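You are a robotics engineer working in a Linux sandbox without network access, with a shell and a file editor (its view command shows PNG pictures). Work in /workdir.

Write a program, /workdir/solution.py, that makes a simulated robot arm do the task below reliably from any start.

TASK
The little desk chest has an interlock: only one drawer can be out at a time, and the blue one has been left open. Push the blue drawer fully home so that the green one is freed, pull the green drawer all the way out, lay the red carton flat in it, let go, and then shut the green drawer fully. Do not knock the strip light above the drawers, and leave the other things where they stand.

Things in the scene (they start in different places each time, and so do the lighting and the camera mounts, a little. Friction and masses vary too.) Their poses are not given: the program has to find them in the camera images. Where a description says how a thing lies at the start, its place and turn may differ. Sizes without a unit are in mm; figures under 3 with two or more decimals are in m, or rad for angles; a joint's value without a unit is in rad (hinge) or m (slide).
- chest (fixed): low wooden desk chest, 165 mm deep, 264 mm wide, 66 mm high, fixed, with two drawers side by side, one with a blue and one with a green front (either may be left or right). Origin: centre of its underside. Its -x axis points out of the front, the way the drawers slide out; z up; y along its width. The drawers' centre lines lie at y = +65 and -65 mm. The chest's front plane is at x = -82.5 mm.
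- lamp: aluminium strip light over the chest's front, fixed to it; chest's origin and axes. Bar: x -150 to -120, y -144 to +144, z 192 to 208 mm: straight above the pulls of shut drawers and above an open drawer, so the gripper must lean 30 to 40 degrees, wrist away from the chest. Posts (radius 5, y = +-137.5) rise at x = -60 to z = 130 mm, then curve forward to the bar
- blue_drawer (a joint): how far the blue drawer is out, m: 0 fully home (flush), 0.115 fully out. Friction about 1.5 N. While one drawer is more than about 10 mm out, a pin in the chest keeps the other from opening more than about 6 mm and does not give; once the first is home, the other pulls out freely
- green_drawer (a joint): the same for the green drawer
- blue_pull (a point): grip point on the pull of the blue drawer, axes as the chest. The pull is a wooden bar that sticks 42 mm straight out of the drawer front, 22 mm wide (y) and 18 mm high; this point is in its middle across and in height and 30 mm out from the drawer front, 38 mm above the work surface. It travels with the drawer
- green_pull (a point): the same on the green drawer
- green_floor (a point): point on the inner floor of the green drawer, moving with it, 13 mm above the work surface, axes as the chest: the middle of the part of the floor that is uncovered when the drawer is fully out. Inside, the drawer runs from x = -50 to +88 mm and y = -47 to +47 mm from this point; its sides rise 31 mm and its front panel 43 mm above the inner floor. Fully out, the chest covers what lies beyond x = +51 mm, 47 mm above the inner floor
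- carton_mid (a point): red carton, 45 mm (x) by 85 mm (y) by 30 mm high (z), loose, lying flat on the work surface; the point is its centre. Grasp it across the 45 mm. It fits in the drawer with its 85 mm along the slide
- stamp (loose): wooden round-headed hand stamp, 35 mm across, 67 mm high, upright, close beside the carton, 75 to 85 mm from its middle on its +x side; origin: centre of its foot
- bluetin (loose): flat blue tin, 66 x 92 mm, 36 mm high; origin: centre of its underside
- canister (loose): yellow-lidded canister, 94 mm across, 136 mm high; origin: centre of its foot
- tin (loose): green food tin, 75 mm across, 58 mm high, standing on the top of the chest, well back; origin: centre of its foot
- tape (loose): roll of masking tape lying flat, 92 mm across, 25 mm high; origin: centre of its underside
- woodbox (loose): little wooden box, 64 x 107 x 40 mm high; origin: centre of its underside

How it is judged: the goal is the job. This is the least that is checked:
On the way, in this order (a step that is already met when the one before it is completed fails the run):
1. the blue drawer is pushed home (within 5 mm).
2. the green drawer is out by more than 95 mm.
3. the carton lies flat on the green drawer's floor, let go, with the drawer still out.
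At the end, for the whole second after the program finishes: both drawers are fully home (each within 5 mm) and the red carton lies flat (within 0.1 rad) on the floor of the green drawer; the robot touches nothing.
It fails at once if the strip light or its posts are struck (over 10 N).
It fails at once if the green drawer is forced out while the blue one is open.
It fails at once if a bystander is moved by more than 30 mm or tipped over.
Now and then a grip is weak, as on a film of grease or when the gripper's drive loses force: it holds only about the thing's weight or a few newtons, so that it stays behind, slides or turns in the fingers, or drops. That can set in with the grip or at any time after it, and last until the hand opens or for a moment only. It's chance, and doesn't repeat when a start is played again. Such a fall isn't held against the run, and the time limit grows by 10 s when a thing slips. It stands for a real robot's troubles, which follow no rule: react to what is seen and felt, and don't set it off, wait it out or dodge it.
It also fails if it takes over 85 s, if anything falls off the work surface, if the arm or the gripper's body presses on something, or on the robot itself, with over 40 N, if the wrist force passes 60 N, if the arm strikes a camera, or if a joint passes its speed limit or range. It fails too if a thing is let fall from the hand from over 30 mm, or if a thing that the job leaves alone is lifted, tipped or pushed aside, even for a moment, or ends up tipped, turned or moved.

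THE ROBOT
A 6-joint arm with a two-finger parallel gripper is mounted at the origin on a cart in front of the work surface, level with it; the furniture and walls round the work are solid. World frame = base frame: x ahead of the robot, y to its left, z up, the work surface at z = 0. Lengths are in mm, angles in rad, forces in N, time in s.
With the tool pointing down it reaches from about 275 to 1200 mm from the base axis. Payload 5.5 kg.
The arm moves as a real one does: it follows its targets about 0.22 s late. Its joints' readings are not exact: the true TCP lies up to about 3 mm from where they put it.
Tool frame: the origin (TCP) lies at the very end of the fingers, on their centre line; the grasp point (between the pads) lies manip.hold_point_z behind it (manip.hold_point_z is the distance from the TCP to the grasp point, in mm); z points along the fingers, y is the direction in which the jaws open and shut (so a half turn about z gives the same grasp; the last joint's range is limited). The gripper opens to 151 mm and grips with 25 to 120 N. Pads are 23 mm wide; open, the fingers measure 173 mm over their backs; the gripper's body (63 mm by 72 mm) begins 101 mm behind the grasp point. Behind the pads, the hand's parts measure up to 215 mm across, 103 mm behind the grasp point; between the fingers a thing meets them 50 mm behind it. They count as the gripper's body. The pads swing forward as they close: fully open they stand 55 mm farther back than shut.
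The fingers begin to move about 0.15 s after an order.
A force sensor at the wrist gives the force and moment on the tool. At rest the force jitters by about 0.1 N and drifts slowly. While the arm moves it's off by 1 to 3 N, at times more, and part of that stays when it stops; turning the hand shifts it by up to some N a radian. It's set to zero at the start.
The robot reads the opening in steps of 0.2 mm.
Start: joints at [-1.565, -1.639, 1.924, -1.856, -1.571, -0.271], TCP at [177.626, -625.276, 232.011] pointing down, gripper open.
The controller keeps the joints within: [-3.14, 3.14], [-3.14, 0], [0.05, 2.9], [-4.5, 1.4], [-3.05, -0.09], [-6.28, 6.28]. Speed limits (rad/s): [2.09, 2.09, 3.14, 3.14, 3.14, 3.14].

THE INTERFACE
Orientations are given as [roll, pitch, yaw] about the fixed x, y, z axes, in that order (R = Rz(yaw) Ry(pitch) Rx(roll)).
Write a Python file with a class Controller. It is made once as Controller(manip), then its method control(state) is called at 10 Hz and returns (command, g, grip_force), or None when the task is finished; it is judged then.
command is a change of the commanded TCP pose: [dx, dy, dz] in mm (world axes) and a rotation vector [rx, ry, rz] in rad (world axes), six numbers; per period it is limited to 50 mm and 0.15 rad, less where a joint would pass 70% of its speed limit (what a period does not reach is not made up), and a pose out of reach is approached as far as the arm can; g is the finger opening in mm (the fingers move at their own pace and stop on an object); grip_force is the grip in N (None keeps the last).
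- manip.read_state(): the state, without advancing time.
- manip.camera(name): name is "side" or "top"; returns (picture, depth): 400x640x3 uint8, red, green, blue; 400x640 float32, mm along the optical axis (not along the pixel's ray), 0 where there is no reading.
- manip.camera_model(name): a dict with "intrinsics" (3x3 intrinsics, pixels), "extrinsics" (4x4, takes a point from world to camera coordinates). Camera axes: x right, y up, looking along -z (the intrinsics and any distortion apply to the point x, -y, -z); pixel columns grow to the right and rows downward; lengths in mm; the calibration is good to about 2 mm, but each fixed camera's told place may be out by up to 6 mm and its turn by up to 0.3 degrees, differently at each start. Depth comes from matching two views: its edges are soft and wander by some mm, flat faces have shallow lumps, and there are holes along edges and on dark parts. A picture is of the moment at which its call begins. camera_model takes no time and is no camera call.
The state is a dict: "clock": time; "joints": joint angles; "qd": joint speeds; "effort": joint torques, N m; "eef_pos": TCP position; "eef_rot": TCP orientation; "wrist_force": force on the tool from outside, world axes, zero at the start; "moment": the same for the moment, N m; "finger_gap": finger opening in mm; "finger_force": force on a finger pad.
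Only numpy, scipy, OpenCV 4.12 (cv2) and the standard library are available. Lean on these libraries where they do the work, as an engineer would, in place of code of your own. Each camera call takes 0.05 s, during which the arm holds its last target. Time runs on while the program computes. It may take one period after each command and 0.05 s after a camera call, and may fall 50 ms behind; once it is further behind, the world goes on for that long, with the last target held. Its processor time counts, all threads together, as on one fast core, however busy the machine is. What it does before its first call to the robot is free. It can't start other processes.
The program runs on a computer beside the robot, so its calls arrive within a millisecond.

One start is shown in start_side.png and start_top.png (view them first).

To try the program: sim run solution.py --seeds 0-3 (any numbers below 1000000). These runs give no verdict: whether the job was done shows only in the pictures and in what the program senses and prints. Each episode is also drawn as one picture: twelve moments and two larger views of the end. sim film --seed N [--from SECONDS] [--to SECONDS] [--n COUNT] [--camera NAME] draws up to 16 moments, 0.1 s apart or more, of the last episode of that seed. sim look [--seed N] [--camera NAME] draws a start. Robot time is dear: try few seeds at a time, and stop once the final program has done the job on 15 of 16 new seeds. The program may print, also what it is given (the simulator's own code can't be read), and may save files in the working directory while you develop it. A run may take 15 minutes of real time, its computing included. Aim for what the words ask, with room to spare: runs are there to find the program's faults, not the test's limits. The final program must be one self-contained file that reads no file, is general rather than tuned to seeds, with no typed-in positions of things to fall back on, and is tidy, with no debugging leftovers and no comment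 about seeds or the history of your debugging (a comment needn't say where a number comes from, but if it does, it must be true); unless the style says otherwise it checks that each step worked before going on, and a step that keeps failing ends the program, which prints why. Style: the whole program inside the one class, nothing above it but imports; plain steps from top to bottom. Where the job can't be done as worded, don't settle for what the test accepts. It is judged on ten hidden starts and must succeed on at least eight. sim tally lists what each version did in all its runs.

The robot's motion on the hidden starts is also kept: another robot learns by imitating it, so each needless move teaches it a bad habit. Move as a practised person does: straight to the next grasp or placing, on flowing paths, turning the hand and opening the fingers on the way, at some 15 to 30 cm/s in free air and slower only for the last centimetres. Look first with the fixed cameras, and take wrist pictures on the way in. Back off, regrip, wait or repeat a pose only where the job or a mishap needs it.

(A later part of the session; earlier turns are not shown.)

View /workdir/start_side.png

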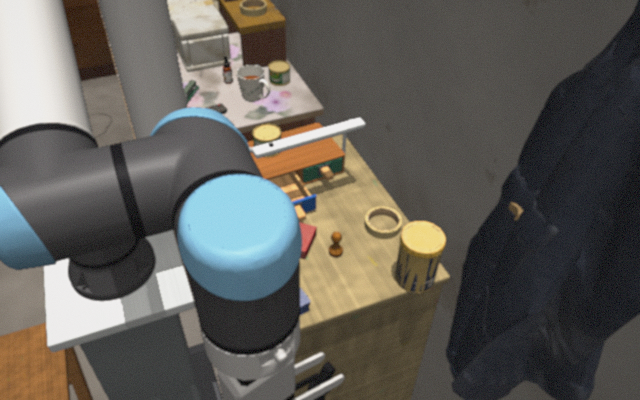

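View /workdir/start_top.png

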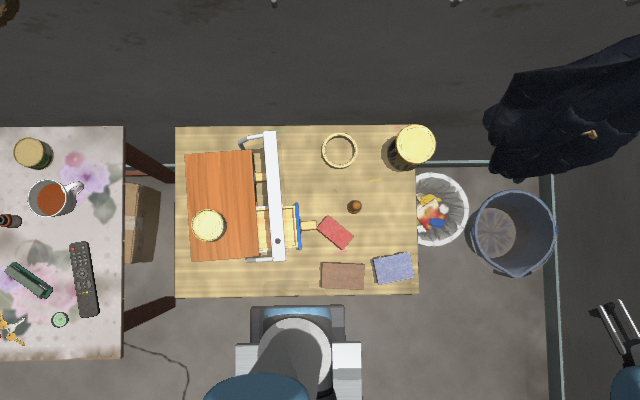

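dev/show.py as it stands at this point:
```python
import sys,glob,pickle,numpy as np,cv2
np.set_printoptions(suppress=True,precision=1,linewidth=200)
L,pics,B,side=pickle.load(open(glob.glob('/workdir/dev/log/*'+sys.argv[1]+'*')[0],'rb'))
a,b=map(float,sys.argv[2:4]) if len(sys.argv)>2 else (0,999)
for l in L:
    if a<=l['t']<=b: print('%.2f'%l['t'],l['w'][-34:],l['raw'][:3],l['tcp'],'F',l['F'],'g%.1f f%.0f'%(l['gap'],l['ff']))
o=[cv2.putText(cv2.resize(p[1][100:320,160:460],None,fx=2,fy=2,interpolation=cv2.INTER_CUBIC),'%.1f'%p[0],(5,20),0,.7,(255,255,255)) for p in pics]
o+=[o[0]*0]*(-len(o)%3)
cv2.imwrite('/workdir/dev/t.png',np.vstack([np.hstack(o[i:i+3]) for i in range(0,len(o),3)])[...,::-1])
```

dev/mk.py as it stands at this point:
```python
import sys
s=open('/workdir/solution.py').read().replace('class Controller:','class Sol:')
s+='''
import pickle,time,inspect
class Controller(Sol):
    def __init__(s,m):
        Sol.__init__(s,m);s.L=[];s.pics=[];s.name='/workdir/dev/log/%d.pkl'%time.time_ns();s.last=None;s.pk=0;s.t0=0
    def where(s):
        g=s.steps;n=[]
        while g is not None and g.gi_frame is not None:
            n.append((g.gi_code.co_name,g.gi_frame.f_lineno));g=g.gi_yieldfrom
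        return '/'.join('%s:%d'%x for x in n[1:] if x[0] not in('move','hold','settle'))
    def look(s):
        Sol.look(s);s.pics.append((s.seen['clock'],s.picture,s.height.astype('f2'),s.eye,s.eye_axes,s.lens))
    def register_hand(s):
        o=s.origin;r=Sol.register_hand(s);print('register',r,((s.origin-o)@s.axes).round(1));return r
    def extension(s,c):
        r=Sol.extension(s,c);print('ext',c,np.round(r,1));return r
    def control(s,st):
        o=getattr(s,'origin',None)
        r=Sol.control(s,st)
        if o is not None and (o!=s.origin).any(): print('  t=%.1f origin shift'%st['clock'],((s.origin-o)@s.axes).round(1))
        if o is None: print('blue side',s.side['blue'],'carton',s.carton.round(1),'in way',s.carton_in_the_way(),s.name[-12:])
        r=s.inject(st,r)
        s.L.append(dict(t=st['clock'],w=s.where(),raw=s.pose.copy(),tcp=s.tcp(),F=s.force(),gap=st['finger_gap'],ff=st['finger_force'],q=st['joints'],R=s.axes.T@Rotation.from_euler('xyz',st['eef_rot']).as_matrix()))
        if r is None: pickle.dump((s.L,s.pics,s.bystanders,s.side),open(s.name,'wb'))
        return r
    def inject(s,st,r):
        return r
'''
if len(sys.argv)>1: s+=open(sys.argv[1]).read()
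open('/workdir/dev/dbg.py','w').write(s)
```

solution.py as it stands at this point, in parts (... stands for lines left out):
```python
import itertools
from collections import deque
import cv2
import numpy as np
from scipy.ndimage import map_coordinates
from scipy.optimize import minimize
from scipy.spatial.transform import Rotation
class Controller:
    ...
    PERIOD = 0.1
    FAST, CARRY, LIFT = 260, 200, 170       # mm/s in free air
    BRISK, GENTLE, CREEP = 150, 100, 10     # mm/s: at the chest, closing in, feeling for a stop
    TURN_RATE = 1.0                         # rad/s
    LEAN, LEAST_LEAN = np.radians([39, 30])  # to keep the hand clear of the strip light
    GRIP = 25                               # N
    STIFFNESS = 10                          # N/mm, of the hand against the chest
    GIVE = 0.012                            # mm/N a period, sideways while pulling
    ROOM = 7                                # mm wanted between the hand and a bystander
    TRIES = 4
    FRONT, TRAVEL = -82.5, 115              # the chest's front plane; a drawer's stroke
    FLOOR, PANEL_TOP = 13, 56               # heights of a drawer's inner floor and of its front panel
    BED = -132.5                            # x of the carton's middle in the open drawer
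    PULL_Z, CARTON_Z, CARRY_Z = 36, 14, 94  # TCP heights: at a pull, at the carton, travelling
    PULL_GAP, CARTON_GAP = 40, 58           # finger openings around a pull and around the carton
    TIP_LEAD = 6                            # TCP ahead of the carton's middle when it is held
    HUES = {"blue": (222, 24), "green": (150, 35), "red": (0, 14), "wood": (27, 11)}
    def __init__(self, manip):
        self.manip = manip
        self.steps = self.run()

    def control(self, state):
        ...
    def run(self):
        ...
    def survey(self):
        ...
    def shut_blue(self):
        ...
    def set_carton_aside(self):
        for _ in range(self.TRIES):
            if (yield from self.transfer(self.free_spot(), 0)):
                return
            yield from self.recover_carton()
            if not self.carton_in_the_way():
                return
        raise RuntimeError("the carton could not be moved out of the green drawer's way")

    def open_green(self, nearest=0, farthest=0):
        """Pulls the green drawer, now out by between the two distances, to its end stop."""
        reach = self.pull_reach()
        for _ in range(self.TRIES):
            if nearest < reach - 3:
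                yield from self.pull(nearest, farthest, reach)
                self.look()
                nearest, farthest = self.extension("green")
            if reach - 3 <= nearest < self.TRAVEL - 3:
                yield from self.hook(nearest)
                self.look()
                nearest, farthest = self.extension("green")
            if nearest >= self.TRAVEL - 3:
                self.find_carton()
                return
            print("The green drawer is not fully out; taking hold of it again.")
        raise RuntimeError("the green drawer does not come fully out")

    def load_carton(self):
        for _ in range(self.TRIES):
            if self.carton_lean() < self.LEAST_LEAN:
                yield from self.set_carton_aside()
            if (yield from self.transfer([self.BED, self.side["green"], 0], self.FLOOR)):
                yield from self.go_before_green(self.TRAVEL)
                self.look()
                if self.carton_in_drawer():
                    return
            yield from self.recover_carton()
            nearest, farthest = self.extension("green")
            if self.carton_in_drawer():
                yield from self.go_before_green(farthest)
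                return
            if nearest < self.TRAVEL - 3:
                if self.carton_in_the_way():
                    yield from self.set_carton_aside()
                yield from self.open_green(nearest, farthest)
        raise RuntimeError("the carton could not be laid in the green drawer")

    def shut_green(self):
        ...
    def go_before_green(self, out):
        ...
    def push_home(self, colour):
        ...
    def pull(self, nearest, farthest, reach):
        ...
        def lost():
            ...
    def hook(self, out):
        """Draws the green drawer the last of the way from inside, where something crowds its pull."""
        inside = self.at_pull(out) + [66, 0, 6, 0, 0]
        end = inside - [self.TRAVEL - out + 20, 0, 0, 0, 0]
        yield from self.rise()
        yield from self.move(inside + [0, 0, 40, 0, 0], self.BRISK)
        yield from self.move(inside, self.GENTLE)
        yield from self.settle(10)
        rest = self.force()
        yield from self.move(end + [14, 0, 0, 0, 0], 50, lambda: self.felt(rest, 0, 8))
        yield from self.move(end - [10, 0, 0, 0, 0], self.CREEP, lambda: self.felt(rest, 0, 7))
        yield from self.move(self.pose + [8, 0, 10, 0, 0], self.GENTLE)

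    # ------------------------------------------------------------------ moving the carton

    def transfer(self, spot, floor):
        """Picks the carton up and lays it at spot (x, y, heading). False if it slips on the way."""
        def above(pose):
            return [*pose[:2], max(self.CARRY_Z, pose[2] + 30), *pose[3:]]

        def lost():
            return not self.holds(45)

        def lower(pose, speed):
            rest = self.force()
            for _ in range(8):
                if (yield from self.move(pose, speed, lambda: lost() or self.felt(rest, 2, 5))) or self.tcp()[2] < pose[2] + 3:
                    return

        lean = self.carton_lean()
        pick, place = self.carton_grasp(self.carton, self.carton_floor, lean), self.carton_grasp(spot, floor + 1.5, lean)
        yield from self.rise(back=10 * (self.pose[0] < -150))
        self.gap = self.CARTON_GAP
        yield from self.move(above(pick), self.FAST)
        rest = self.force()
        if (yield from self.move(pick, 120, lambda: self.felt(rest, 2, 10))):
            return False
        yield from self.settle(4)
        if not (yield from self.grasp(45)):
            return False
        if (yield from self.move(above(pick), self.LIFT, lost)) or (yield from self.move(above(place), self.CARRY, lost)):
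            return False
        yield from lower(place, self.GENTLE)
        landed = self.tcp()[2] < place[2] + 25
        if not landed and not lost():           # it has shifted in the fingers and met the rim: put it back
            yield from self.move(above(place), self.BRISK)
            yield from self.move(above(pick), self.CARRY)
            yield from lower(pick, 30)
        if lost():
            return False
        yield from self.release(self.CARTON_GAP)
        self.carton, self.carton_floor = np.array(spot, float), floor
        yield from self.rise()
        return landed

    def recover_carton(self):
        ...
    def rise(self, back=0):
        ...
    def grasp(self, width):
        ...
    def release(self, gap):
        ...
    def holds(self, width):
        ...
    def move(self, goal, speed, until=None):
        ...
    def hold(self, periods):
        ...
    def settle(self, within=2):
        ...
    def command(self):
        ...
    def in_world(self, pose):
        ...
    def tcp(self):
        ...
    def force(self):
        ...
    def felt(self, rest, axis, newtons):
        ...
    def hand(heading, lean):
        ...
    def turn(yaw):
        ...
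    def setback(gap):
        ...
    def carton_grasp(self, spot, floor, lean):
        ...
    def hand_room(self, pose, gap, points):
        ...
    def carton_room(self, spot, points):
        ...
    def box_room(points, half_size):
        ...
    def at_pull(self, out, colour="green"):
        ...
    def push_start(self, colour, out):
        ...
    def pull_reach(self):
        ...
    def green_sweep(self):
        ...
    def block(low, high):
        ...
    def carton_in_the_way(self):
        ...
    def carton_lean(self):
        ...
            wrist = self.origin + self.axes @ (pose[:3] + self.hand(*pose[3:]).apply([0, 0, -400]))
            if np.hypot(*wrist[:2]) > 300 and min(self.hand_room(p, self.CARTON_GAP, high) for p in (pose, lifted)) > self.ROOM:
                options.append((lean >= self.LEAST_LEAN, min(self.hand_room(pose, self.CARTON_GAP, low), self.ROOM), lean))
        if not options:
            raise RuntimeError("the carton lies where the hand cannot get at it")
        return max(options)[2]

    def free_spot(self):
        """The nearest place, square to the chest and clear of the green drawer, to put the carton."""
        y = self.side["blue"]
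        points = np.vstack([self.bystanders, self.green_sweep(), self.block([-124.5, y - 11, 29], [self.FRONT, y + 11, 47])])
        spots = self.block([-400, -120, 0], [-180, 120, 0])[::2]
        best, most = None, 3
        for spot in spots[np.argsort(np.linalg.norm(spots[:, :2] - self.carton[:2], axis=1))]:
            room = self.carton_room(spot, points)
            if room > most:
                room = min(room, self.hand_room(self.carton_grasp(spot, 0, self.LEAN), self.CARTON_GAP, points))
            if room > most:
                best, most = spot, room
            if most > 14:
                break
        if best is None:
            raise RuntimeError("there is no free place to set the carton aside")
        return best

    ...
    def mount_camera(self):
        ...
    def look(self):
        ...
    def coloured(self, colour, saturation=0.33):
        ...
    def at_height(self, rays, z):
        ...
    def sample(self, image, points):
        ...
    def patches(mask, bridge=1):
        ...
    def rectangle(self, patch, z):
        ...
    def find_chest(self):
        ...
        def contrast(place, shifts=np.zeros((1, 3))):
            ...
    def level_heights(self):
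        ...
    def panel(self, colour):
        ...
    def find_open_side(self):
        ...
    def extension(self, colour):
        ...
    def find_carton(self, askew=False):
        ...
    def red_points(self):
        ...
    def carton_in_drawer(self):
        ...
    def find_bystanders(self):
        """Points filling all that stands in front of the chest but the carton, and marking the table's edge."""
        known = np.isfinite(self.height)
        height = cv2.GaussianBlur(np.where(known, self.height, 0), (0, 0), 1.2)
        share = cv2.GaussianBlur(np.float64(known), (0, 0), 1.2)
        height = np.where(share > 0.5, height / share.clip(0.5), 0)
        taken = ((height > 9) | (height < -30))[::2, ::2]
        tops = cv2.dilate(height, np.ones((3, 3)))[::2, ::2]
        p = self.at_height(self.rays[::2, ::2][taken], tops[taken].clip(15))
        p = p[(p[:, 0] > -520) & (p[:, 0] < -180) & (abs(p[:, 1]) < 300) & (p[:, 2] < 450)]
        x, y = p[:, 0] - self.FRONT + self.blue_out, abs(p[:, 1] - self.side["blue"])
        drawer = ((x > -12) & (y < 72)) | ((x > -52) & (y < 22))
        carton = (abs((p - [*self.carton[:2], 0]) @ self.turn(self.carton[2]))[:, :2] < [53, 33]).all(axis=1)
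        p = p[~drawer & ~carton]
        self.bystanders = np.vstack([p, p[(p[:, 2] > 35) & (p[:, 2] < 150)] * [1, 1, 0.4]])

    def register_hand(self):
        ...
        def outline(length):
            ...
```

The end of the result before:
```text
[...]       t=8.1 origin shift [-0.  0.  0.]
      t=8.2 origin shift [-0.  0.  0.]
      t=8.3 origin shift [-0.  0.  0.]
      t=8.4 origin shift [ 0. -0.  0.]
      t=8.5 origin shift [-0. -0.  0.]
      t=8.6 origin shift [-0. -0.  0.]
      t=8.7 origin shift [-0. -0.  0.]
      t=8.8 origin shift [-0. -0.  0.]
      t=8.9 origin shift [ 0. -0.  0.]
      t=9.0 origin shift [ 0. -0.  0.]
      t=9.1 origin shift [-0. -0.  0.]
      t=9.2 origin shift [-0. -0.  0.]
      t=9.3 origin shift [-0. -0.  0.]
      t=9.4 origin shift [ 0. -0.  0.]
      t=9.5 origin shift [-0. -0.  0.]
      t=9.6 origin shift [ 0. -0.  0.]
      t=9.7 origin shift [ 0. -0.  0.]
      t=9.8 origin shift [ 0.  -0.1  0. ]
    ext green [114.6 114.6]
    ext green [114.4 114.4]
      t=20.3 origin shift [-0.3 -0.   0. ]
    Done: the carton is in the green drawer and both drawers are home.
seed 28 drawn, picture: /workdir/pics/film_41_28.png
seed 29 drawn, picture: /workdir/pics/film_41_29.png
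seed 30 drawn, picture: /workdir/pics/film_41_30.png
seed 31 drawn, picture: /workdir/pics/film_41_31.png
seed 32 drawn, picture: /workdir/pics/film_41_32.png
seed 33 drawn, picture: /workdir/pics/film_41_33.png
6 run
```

```bash
cd /workdir; sed -i 's/if o is not None and (o!=s.origin).any():/if o is not None and abs(o-s.origin).max()>.25:/' dev/mk.py
cat > dev/chk.py <<'E'
import sys,glob,pickle,numpy as np,cv2,os
sys.path.insert(0,'/workdir')
from solution import Controller as C, Rotation
np.set_printoptions(suppress=True,precision=1,linewidth=200)
c=C.__new__(C);lamp=C.block([-150,-144,192],[-120,144,208]);rows=[]
for f in sorted(glob.glob('/workdir/dev/log/*'))[-int(sys.argv[1]):]:
    L,pics,B,side=pickle.load(open(f,'rb'));B=B[B[:,2]>30];r=[]
    for l in L:
        R=l['R'];pose=np.r_[l['tcp'],np.arctan2(-R[0,1],R[1,1]),np.arccos(min(-R[2,2],1))]
        r.append((c.hand_room(pose,min(l['gap'],60),lamp),c.hand_room(pose,min(l['gap'],60),B)))
    r=np.array(r);k=r.argmin(0);F=np.array([np.linalg.norm(l['F']) for l in L])
    rel=[l for l in L if 'transfer' in l['w'] and 'release' in l['w']]
    print(f[-12:-4],'lamp %.0f @%.1f'%(r[k[0],0],L[k[0]]['t']),'byst %.0f @%.1f'%(r[k[1],1],L[k[1]]['t']),'Fmax %.0f %s'%(F.max(),L[F.argmax()]['w']),'q3max %.2f'%max(l['q'][2] for l in L),'release z/F',[(round(float(l['tcp'][2]),1),round(float(l['F'][2]))) for l in rel])
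    ch=lambda p:cv2.GaussianBlur(p/(p.sum(2,keepdims=True)+1.),(0,0),.7)
    d=np.uint8(np.clip(abs(ch(pics[0][1])-ch(pics[-1][1]))*3000,0,255))
    rows.append(np.hstack([cv2.putText(cv2.resize(p[110:310,170:450],None,fx=1.6,fy=1.6,interpolation=cv2.INTER_CUBIC),f[-12:-4],(5,15),0,.5,(255,255,255)) for p in(pics[0][1],pics[-2][1],pics[-1][1],d)]))
for i in range(0,len(rows),6): cv2.imwrite('/workdir/dev/chk%d.png'%(i//6),np.vstack(rows[i:i+6])[...,::-1])
E
python3 dev/chk.py 6; python3 dev/show.py 70186539 5 18 | cut -c1-140 | awk 'NR%2==0'
```

View /workdir/dev/chk0.png

```text
70186539 lamp 22 @14.8 byst 12 @13.6 Fmax 16 load_carton:124/transfer:223/rise:266 q3max 2.45 release z/F [(17.7, -2), (16.4, -1), (30.6, -1), (29.3, -1)]
34340175 lamp 27 @19.2 byst 16 @12.2 Fmax 20 shut_green:141/push_home:163 q3max 2.59 release z/F [(30.6, -1), (29.4, -1)]
35473672 lamp 21 @14.7 byst 7 @12.3 Fmax 18 shut_green:141/push_home:163 q3max 2.50 release z/F [(30.6, -1), (29.4, -1)]
45268593 lamp 28 @23.7 byst 14 @7.8 Fmax 20 shut_green:141/push_home:163 q3max 2.57 release z/F [(17.7, -2), (16.4, -2), (30.6, -2), (29.3, -2)]
76556878 lamp 29 @21.6 byst 11 @9.2 Fmax 19 shut_green:141/push_home:163 q3max 2.43 release z/F [(30.6, -2), (29.3, -2)]
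53149645 lamp 28 @20.0 byst 22 @10.3 Fmax 18 load_carton:124/transfer:232 q3max 2.73 release z/F [(30.6, -1), (29.4, -1)]
5.10 shut_blue:91/push_home:163 [-124.5   64.8   42. ] [-93.3  64.5  36.2] F [-10.8   1.7   0.8] g39.9 f6
5.30 shut_blue:91/push_home:163 [-155.5   65.    48. ] [-98.7  64.8  37.2] F [ 0.9  0.4 -0.8] g39.9 f0
5.50 ton_aside:95/transfer:223/rise:266 [-165.5   65.    89. ] [-115.4   64.7   40.9] F [ 1.3 -0.2 -0.6] g39.9 f0
5.70 set_carton_aside:95/transfer:225 [-200.1   25.6   91. ] [-140.4   64.5   52.6] F [ 0.4  0.4 -0.3] g39.9 f0
5.90 set_carton_aside:95/transfer:225 [-234.8  -13.7   93. ] [-163.9   57.1   72.2] F [0.8 0.6 0.4] g57.8 f0
6.10 set_carton_aside:95/transfer:227 [-252.1  -33.4   82.6] [-191.2   33.6   86.6] F [1.  1.  0.3] g58.0 f0
6.30 set_carton_aside:95/transfer:227 [-252.1  -33.4   59.7] [-222.1    0.3   90.6] F [-0.3 -0.2  0.3] g58.0 f0
6.50 set_carton_aside:95/transfer:227 [-252.1  -33.4   36.9] [-243.4  -23.4   83.7] F [-0.9 -0.4  1. ] g58.0 f0
6.70 set_carton_aside:95/transfer:227 [-252.1  -33.4   14. ] [-250.6  -31.6   66. ] F [ 0.6 -0.6  0.5] g58.0 f0
6.90 set_carton_aside:95/transfer:229 [-252.1  -33.4   14. ] [-252.   -33.2   44.1] F [ 0.6 -0.2  0.1] g58.0 f0
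7.10 set_carton_aside:95/transfer:229 [-252.1  -33.4   14. ] [-252.1  -33.4   25.7] F [ 0.2 -0.  -0.2] g58.0 f0
7.30 on_aside:95/transfer:230/grasp:271 [-252.1  -33.4   14. ] [-252.   -33.3   16.6] F [ 0.2  0.1 -0.1] g58.0 f0
7.50 on_aside:95/transfer:230/grasp:271 [-252.1  -33.4   14. ] [-252.1  -33.4   14.5] F [-0.  -0.1  0.2] g51.6 f0
7.70 set_carton_aside:95/transfer:232 [-252.1  -33.4   46. ] [-252.2  -33.5   14.5] F [-0.5  0.6  2.8] g44.0 f25
7.90 set_carton_aside:95/transfer:232 [-252.1  -33.4   78. ] [-251.9  -33.3   20. ] F [ 0.1 -0.2 -2.2] g44.0 f26
8.10 set_carton_aside:95/transfer:232 [-259.4  -25.3   94. ] [-252.1  -33.3   39.1] F [ 0.1 -0.7 -1.7] g44.0 f26
8.30 on_aside:95/transfer:234/lower:218 [-266.6  -17.1   84.2] [-253.1  -32.6   66.3] F [-0.3 -0.2 -1.3] g44.0 f26
8.50 on_aside:95/transfer:234/lower:218 [-266.6  -17.1   64.6] [-257.9  -27.4   84.5] F [-0.2  0.3 -0.5] g44.0 f26
8.70 on_aside:95/transfer:234/lower:218 [-266.6  -17.1   44.9] [-263.8  -20.7   83.8] F [-0.6 -0.5 -0.8] g44.0 f26
8.90 on_aside:95/transfer:234/lower:218 [-266.6  -17.1   25.3] [-266.2  -18.    69.6] F [-0.1  0.3 -1.3] g44.0 f26
9.10 on_aside:95/transfer:234/lower:218 [-266.6  -17.1   15.5] [-266.6  -17.3   51. ] F [ 0.1  0.4 -1.7] g44.0 f26
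9.30 on_aside:95/transfer:234/lower:218 [-266.6  -17.1   15.5] [-266.6  -17.2   32.7] F [ 0.2 -0.  -1.8] g44.0 f26
9.50 on_aside:95/transfer:234/lower:218 [-266.6  -17.1   15.5] [-266.6  -17.1   20.5] F [-0.1  0.1 -1.9] g44.0 f26
9.70 _aside:95/transfer:242/release:279 [-266.6  -17.1   15.5] [-266.6  -17.1   16.4] F [ 0.1 -0.1 -1.3] g44.0 f26
9.90 ton_aside:95/transfer:244/rise:266 [-266.6  -17.1   52.2] [-266.6  -17.1   15.8] F [ 0.3 -0.1  0.1] g58.0 f0
10.10 ton_aside:95/transfer:244/rise:266 [-266.6  -17.1   89. ] [-266.5  -17.    22.5] F [-0.  -0.2 -0.6] g58.0 f0
10.30 open_green:107/pull:177 [-216.1  -41.1   86.5] [-266.5  -17.3   44.3] F [ 0.6 -0.8  0.2] g58.0 f0
10.50 open_green:107/pull:177 [-165.5  -65.    84. ] [-257.5  -22.1   70.3] F [-1.4  0.5  0.8] g40.1 f0
10.70 open_green:107/pull:179 [-155.5  -65.    60. ] [-227.4  -36.8   82.7] F [-0.9  0.3  1. ] g39.9 f0
10.90 open_green:107/pull:180 [-140.3  -65.    45.6] [-189.2  -53.9   79.8] F [ 0.  -1.1  0.7] g39.9 f0
11.10 open_green:107/pull:180 [-119.9  -65.    40.8] [-163.   -62.7   66.1] F [ 0.6 -0.2  0. ] g39.9 f0
11.30 open_green:107/pull:180 [-99.5 -65.   36. ] [-145.1  -64.7   51.6] F [-0.3  0.1  0.2] g39.9 f0
11.50 open_green:107/pull:181 [-99.5 -65.   36. ] [-126.3  -65.1   43.2] F [-0.4 -0.5 -0.2] g39.9 f0
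11.70 open_green:107/pull:181 [-99.5 -65.   36. ] [-109.9  -65.    38.6] F [0.3 0.  0.4] g39.9 f0
11.90 open_green:107/pull:183/grasp:271 [-99.5 -65.   36. ] [-101.8  -65.    36.6] F [ 0.3  0.2 -0.1] g39.9 f0
12.10 open_green:107/pull:183/grasp:271 [-99.5 -65.   36. ] [-99.9 -65.   36.1] F [ 0.3 -0.3  0. ] g33.6 f0
12.30 open_green:107/pull:186 [-129.5  -65.    36. ] [-100.2  -65.2   36.4] F [ 1.3 -8.4  0.1] g20.4 f27
12.50 open_green:107/pull:186 [-159.5  -65.    36. ] [-105.4  -65.    36.4] F [ 3.4 -6.2  2.5] g20.4 f27
12.70 open_green:107/pull:187 [-174.5  -65.    36. ] [-123.1  -65.1   36.3] F [ 3.2 -1.2  6.2] g20.4 f27
12.90 open_green:107/pull:187 [-174.5  -65.    36. ] [-148.5  -65.1   36.2] F [0.7 3.1 9.7] g20.4 f28
13.10 open_green:107/pull:187 [-174.5  -65.    36. ] [-166.6  -65.    36.2] F [ 0.6  4.3 10.2] g20.4 f28
13.30 pen_green:107/pull:190/release:279 [-174.5  -65.    36. ] [-172.8  -65.    36.2] F [1.3 3.3 9.2] g20.4 f27
13.50 pen_green:107/pull:190/release:279 [-174.5  -65.    36. ] [-174.2  -65.    36.1] F [-0.  -0.3  0.2] g26.7 f0
13.75 open_green:111/hook:196/rise:266 [-174.5  -65.    71.3] [-174.4  -64.9   36.2] F [-0.1 -0.  -0.2] g39.9 f0
13.95 open_green:111/hook:197 [-161.   -65.    87.6] [-174.4  -64.9   42.7] F [ 0.2 -0.5 -0.4] g39.9 f0
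14.15 open_green:111/hook:197 [-133.9  -65.    84.8] [-173.1  -65.1   61.8] F [-0.5 -0.9 -0.4] g39.9 f0
14.35 open_green:111/hook:197 [-106.8  -65.    82. ] [-163.   -65.4   79.4] F [ 0.1 -0.3  1.1] g39.9 f0
14.55 open_green:111/hook:198 [-106.8  -65.    62. ] [-141.6  -65.4   83.9] F [ 0.1 -0.  -0.4] g39.9 f0
14.75 open_green:111/hook:198 [-106.8  -65.    42. ] [-120.6  -65.2   79.3] F [ 0.7 -0.4  0.8] g39.9 f0
14.95 open_green:111/hook:199 [-106.8  -65.    42. ] [-110.   -65.1   66.5] F [0.4 0.5 0.2] g39.9 f0
15.15 open_green:111/hook:201 [-111.5  -65.    42. ] [-107.3  -65.    51.9] F [ 0.1 -0.2 -0.1] g39.9 f0
15.35 open_green:111/hook:201 [-121.1  -65.    42. ] [-107.4  -64.9   44.2] F [-0.1  0.   0.1] g39.9 f0
15.55 open_green:111/hook:201 [-130.6  -65.    42. ] [-110.9  -64.9   42.4] F [0.7 0.2 0.1] g39.9 f0
15.75 open_green:111/hook:201 [-140.2  -65.    42. ] [-118.4  -65.    42.1] F [ 0.5 -0.3  0.2] g39.9 f0
15.95 open_green:111/hook:201 [-149.7  -65.    42. ] [-127.4  -65.    42. ] F [ 1.7 -0.1  0.8] g39.9 f1
16.15 open_green:111/hook:202 [-155.5  -65.    42. ] [-136.9  -65.    42. ] F [1.7 0.2 0.6] g39.9 f1
16.35 open_green:111/hook:202 [-157.5  -65.    42. ] [-146.  -65.   42.] F [1.5 0.6 0.7] g39.9 f1
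16.55 open_green:111/hook:202 [-159.5  -65.    42. ] [-152.7  -64.9   42. ] F [2.1 0.1 0.7] g39.9 f1
16.75 open_green:111/hook:202 [-161.5  -65.    42. ] [-156.3  -64.9   42. ] F [1.4 0.2 0.5] g39.9 f1
16.95 open_green:111/hook:202 [-163.5  -65.    42. ] [-158.6  -64.9   42. ] F [1.7 0.1 0.5] g39.9 f1
17.15 open_green:111/hook:202 [-165.5  -65.    42. ] [-160.7  -64.9   42. ] F [1.8 0.  0.5] g39.9 f1
17.35 open_green:111/hook:202 [-167.5  -65.    42. ] [-162.7  -64.9   42. ] F [1.8 0.3 0.5] g39.9 f1
17.55 open_green:111/hook:202 [-169.5  -65.    42. ] [-164.7  -64.9   42. ] F [1.5 0.3 0.6] g39.9 f1
17.75 open_green:111/hook:203 [-157.9  -64.7   52. ] [-165.9  -64.7   42. ] F [13.  -2.1  0.5] g39.9 f5
18.00 d_carton:124/transfer:223/rise:266 [-167.9  -64.7   89. ] [-165.4  -64.7   43.5] F [ 0.1 -0.3 -0.1] g39.9 f0
```

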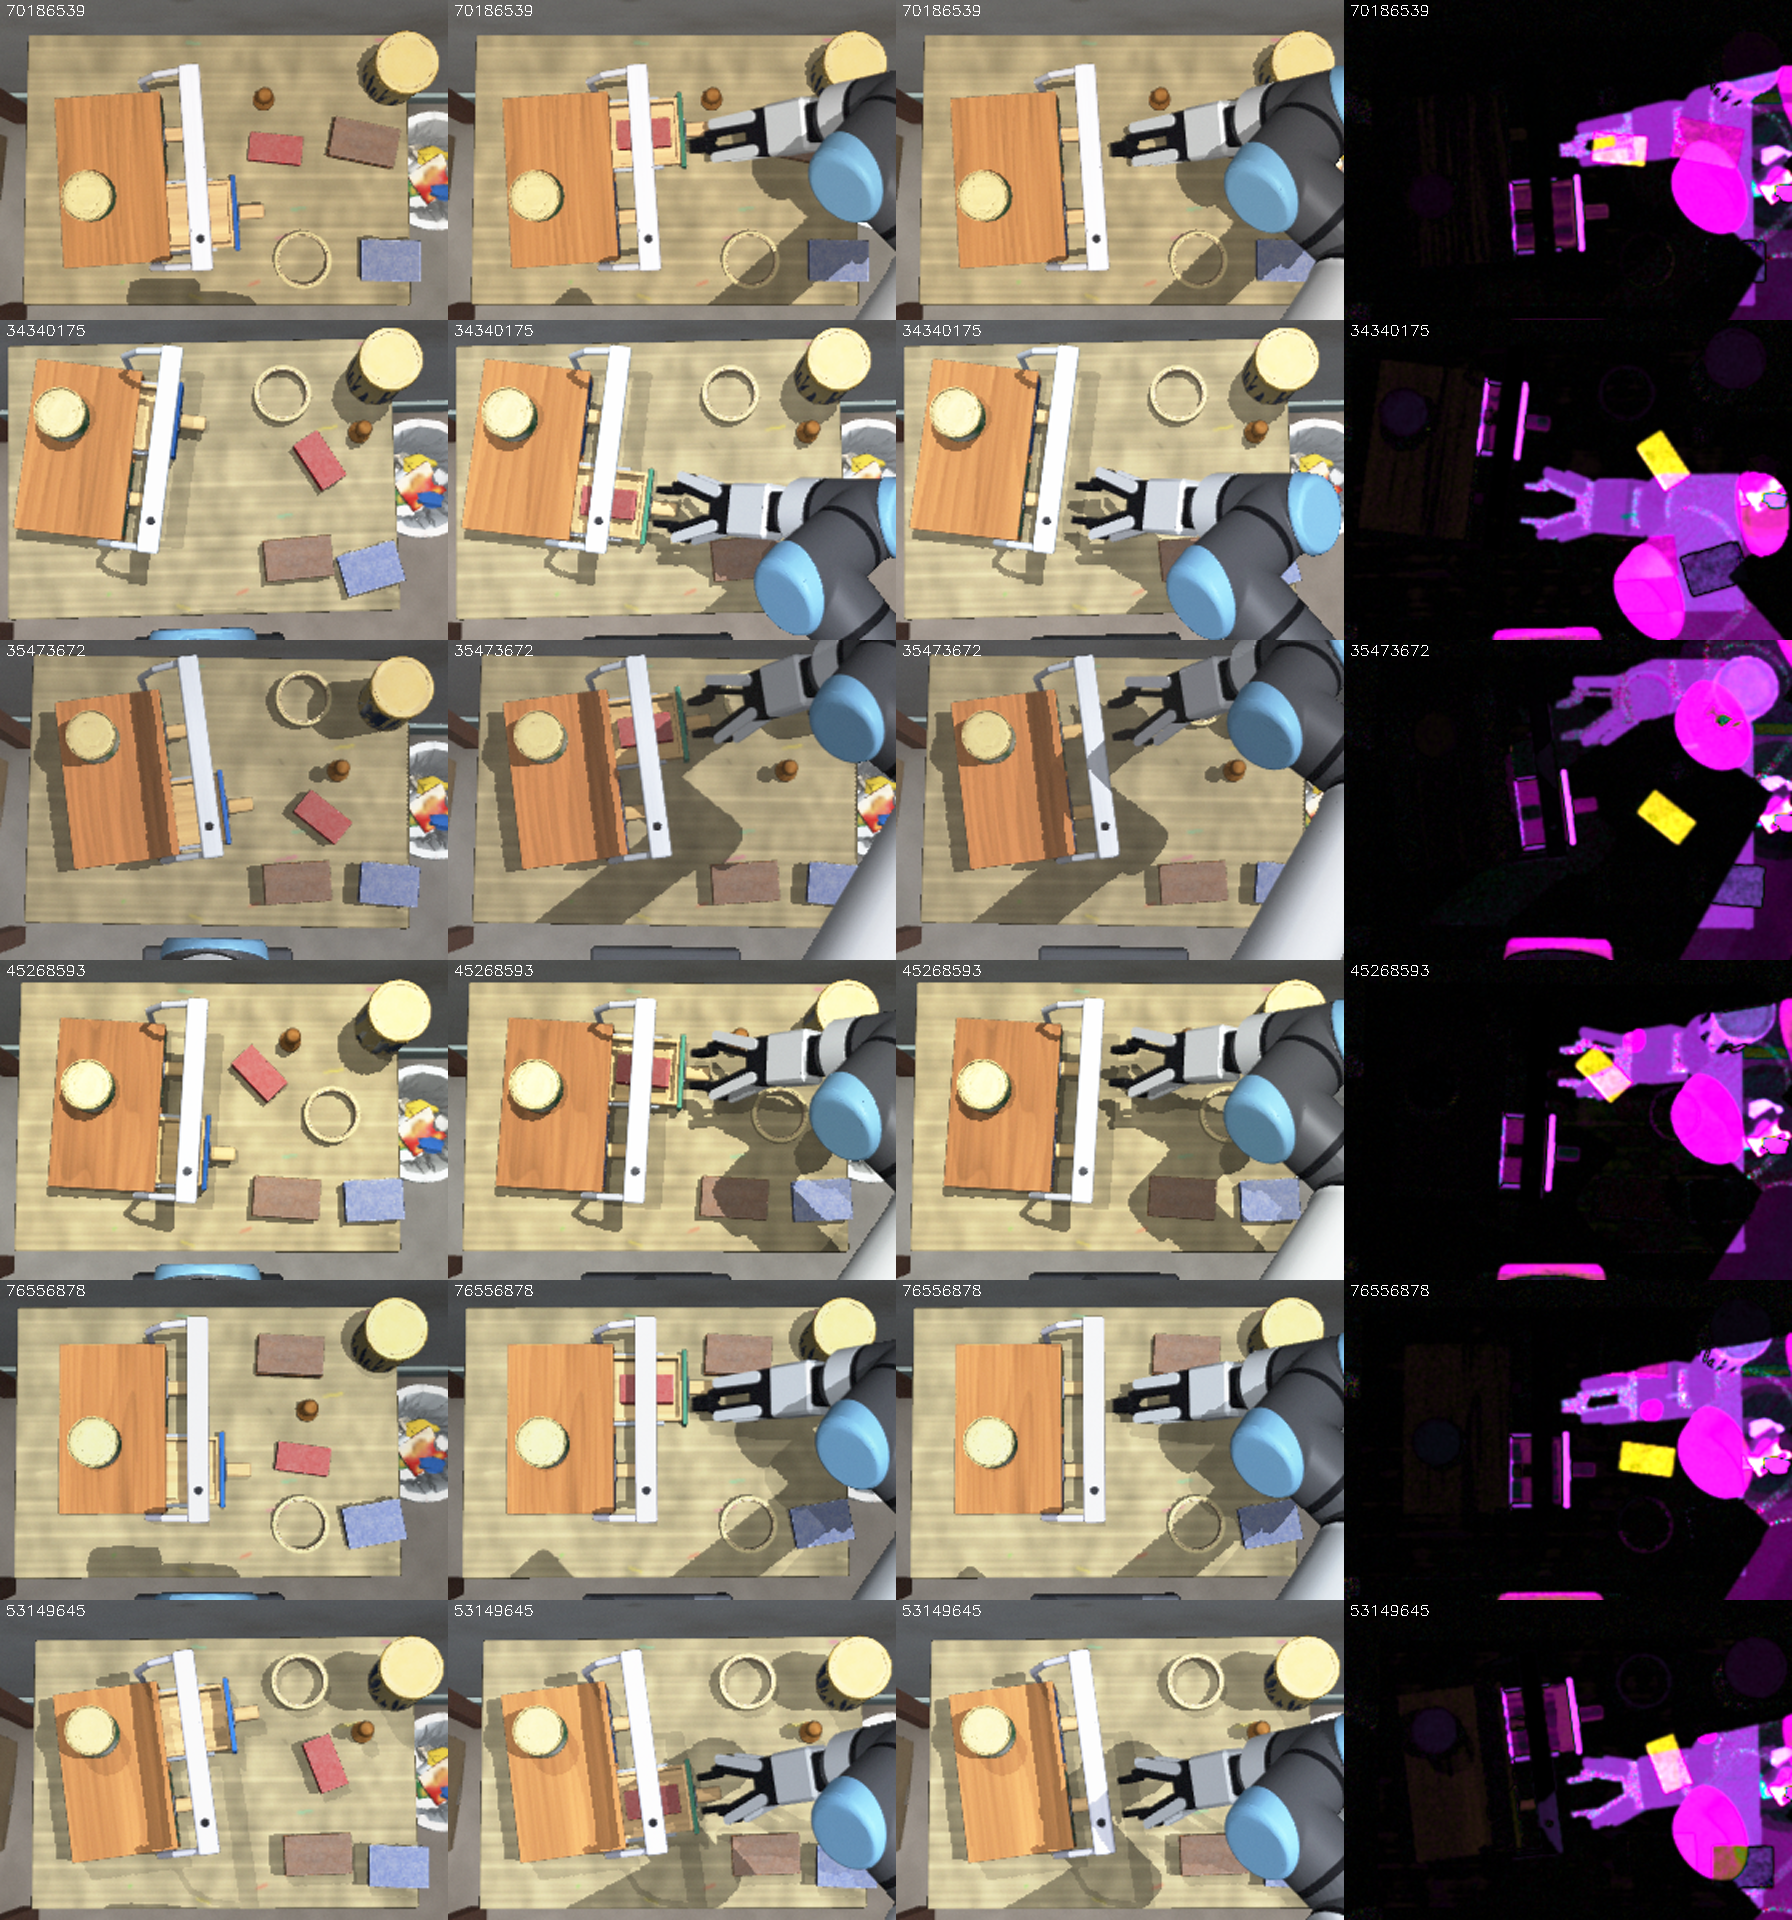

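```bash
cd /workdir; python3 - <<'E'
s=open('solution.py').read()
def rep(a,b,n=1):
    global s
    assert s.count(a)==n,(a,s.count(a))
    s=s.replace(a,b)
rep("yield from self.rise(back=10 * (self.pose[0] < -150))","yield from self.rise()")
rep("((x > -12) & (y < 72)) | ((x > -52) & (y < 22))","((x > -14) & (y < 74)) | ((x > -56) & (y < 28))")
rep('''            if (yield from self.transfer(self.free_spot(), 0)):
''','''            spot = self.free_spot()
            if (yield from self.transfer(spot, 0, self.hop_height(spot))):
''')
rep('''self.transfer([self.BED, self.side["green"], 0], self.FLOOR)''','''self.transfer([self.BED, self.side["green"], 0], self.FLOOR, self.CARRY_Z)''')
rep('''    def transfer(self, spot, floor):
        """Picks the carton up and lays it at spot (x, y, heading). False if it slips on the way."""
        def above(pose):
            return [*pose[:2], max(self.CARRY_Z, pose[2] + 30), *pose[3:]]
''','''    def transfer(self, spot, floor, height):
        """Picks the carton up and lays it at spot (x, y, heading). False if it slips on the way."""
        def above(pose, z=height):
            return [*pose[:2], max(z, pose[2] + 25), *pose[3:]]
''')
rep("yield from self.move(above(pick), self.FAST)","yield from self.move(above(pick, self.CARRY_Z), self.FAST)")
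rep('''    def free_spot(self):''','''    def hop_height(self, spot):
        """How high to carry the carton to spot: just off the work surface if nothing stands between."""
        clear = not self.green_opened and all(
            min(self.carton_room(between, self.bystanders),
                self.hand_room(self.carton_grasp(between, 25, self.LEAN), 45, self.bystanders)) > self.ROOM
            for between in np.linspace(self.carton, spot, 8)[1:])
        return self.CARTON_Z + 30 if clear else self.CARRY_Z

    def free_spot(self):''')
rep("        reach = self.pull_reach()\n","        reach, self.green_opened = self.pull_reach(), True\n")
rep("        self.manip = manip\n","        self.manip = manip\n        self.green_opened = False\n")
open('solution.py','w').write(s)
E
cat > dev/inj.py <<'E'
    done=0
    def carton_grasp(s,spot,floor,lean):
        return Sol.carton_grasp(s,spot,floor-(12 if floor>14 and MODE=='low' else 0),lean)
    def inject(s,st,r):
        if r is None: return r
        w=s.where();p=s.tcp();held='load_carton' in w and 'transfer' in w and st['finger_force']>15
        go={'low':False,'stay':held,'mid':held and p[2]>85,'edge':held and p[0]>-175,'in':held and p[0]>-135,'pull':'pull' in w and st['finger_force']>15 and p[0]<-118}[MODE]
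        if go and not s.done: s.done=1;print('  inject at',st['clock'],p.round())
        if 1<=s.done<=(4 if MODE!='pull' else 8):
            s.done+=1;return r[0],(48 if MODE!='pull' else 25),r[2]
        return r
E
for m in low stay mid edge in pull; do python3 dev/mk.py dev/inj.py; (echo "MODE='$m'"; cat dev/dbg.py) > dev/f_$m.py; echo == $m; sim run dev/f_$m.py --seeds 0 | grep -v 'origin shift'; done; python3 dev/chk.py 6
```

View /workdir/dev/chk0.png

```text
== low
seed 0: ran (21.25 s)
  peaks (forces smoothed over 0.04 s; joint_speed as a share of its limit): {'wrist_N': 54.14, 'joint_speed': 0.16}
  printed:
    ext blue [32.1 66.3]
    blue side -65 carton [-335.2  -25.1   -0.5] in way False 68431800.pkl
    register True [2. 2. 0.]
    ext green [115. 115.]
    ext green [113.5 113.5]
    Done: the carton is in the green drawer and both drawers are home.
seed 0 drawn, picture: /workdir/pics/film_42_0.png
1 run
== stay
seed 0: ran (24.9 s)
  peaks (forces smoothed over 0.04 s; joint_speed as a share of its limit): {'wrist_N': 18.99, 'joint_speed': 0.25}
  printed:
    ext blue [32.1 66.3]
    blue side -65 carton [-335.2  -25.1   -0.5] in way False 36830262.pkl
    register True [2. 2. 0.]
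    ext green [115. 115.]
      inject at 12.45 [-330.  -28.   14.]
    The carton is not where it should be; looking for it.
    ext green [115. 115.]
    ext green [115. 115.]
    Done: the carton is in the green drawer and both drawers are home.
seed 0 drawn, picture: /workdir/pics/film_43_0.png
1 run
== mid
seed 0: ran (25.3 s)
  peaks (forces smoothed over 0.04 s; joint_speed as a share of its limit): {'wrist_N': 18.99, 'joint_speed': 0.19}
  printed:
    ext blue [32.1 66.3]
    blue side -65 carton [-335.2  -25.1   -0.5] in way False 76094313.pkl
    register True [2. 2. 0.]
    ext green [115. 115.]
      inject at 13.35 [-314.  -21.   86.]
    The carton is not where it should be; looking for it.
    ext green [115. 115.]
    ext green [115. 115.]
    ext green [115. 115.]
    ext green [115. 115.]
    Done: the carton is in the green drawer and both drawers are home.
seed 0 drawn, picture: /workdir/pics/film_44_0.png
1 run
== edge
seed 0: stopped at 14.99 s: the force at the wrist passed 60 N (14.99 s, 0.05 s of it while the program computed)
  peaks (forces smoothed over 0.04 s; joint_speed as a share of its limit): {'wrist_N': 73.24, 'joint_speed': 0.16}
  printed:
    ext blue [32.1 66.3]
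    blue side -65 carton [-335.2  -25.1   -0.5] in way False 60009055.pkl
    register True [2. 2. 0.]
    ext green [115. 115.]
      inject at 14.3 [-159.   50.   93.]
seed 0 drawn, picture: /workdir/pics/film_45_0.png
1 run
== in
seed 0: ran (21.15 s)
  peaks (forces smoothed over 0.04 s; joint_speed as a share of its limit): {'wrist_N': 38.26, 'joint_speed': 0.16}
  printed:
    ext blue [32.1 66.3]
    blue side -65 carton [-335.2  -25.1   -0.5] in way False 00737780.pkl
    register True [2. 2. 0.]
    ext green [115. 115.]
      inject at 14.55 [-131.   63.   79.]
    ext green [114. 114.]
    Done: the carton is in the green drawer and both drawers are home.
seed 0 drawn, picture: /workdir/pics/film_46_0.png
1 run
== pull
seed 0: ran (24.36 s, 0.06 s of it while the program computed)
  peaks (forces smoothed over 0.04 s; joint_speed as a share of its limit): {'wrist_N': 17.77, 'joint_speed': 0.16}
  printed:
    ext blue [32.1 66.3]
    blue side -65 carton [-335.2  -25.1   -0.5] in way False 65469495.pkl
    register True [2. 2. 0.]
      inject at 8.4583 [-124.   65.   36.]
    ext green [32.1 66.3]
    The green drawer is not fully out; taking hold of it again.
    ext green [114.9 114.9]
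    ext green [115. 115.]
    Done: the carton is in the green drawer and both drawers are home.
seed 0 drawn, picture: /workdir/pics/film_47_0.png
1 run
53149645 lamp 28 @20.0 byst 22 @10.3 Fmax 18 load_carton:124/transfer:232 q3max 2.73 release z/F [(30.6, -1), (29.4, -1)]
68431800 lamp 28 @5.4 byst 25 @12.1 Fmax 54 load_carton:127/transfer:245/release:282 q3max 2.53 release z/F [(26.7, 48), (22.8, 51)]
36830262 lamp 28 @5.4 byst 25 @12.1 Fmax 20 open_green:110/pull:193/release:282 q3max 2.53 release z/F [(30.7, -1), (29.4, -1)]
76094313 lamp 28 @5.4 byst 25 @12.1 Fmax 20 open_green:110/pull:193/release:282 q3max 2.53 release z/F [(30.6, -1), (29.4, -1)]
00737780 lamp 28 @5.4 byst 25 @12.1 Fmax 40 load_carton:127/transfer:245/release:282 q3max 2.53 release z/F [(33.5, 34), (31.6, 38)]
65469495 lamp 28 @5.5 byst 25 @15.1 Fmax 18 shut_blue:93/push_home:166 q3max 2.53 release z/F [(30.7, -1), (29.4, -1)]
```

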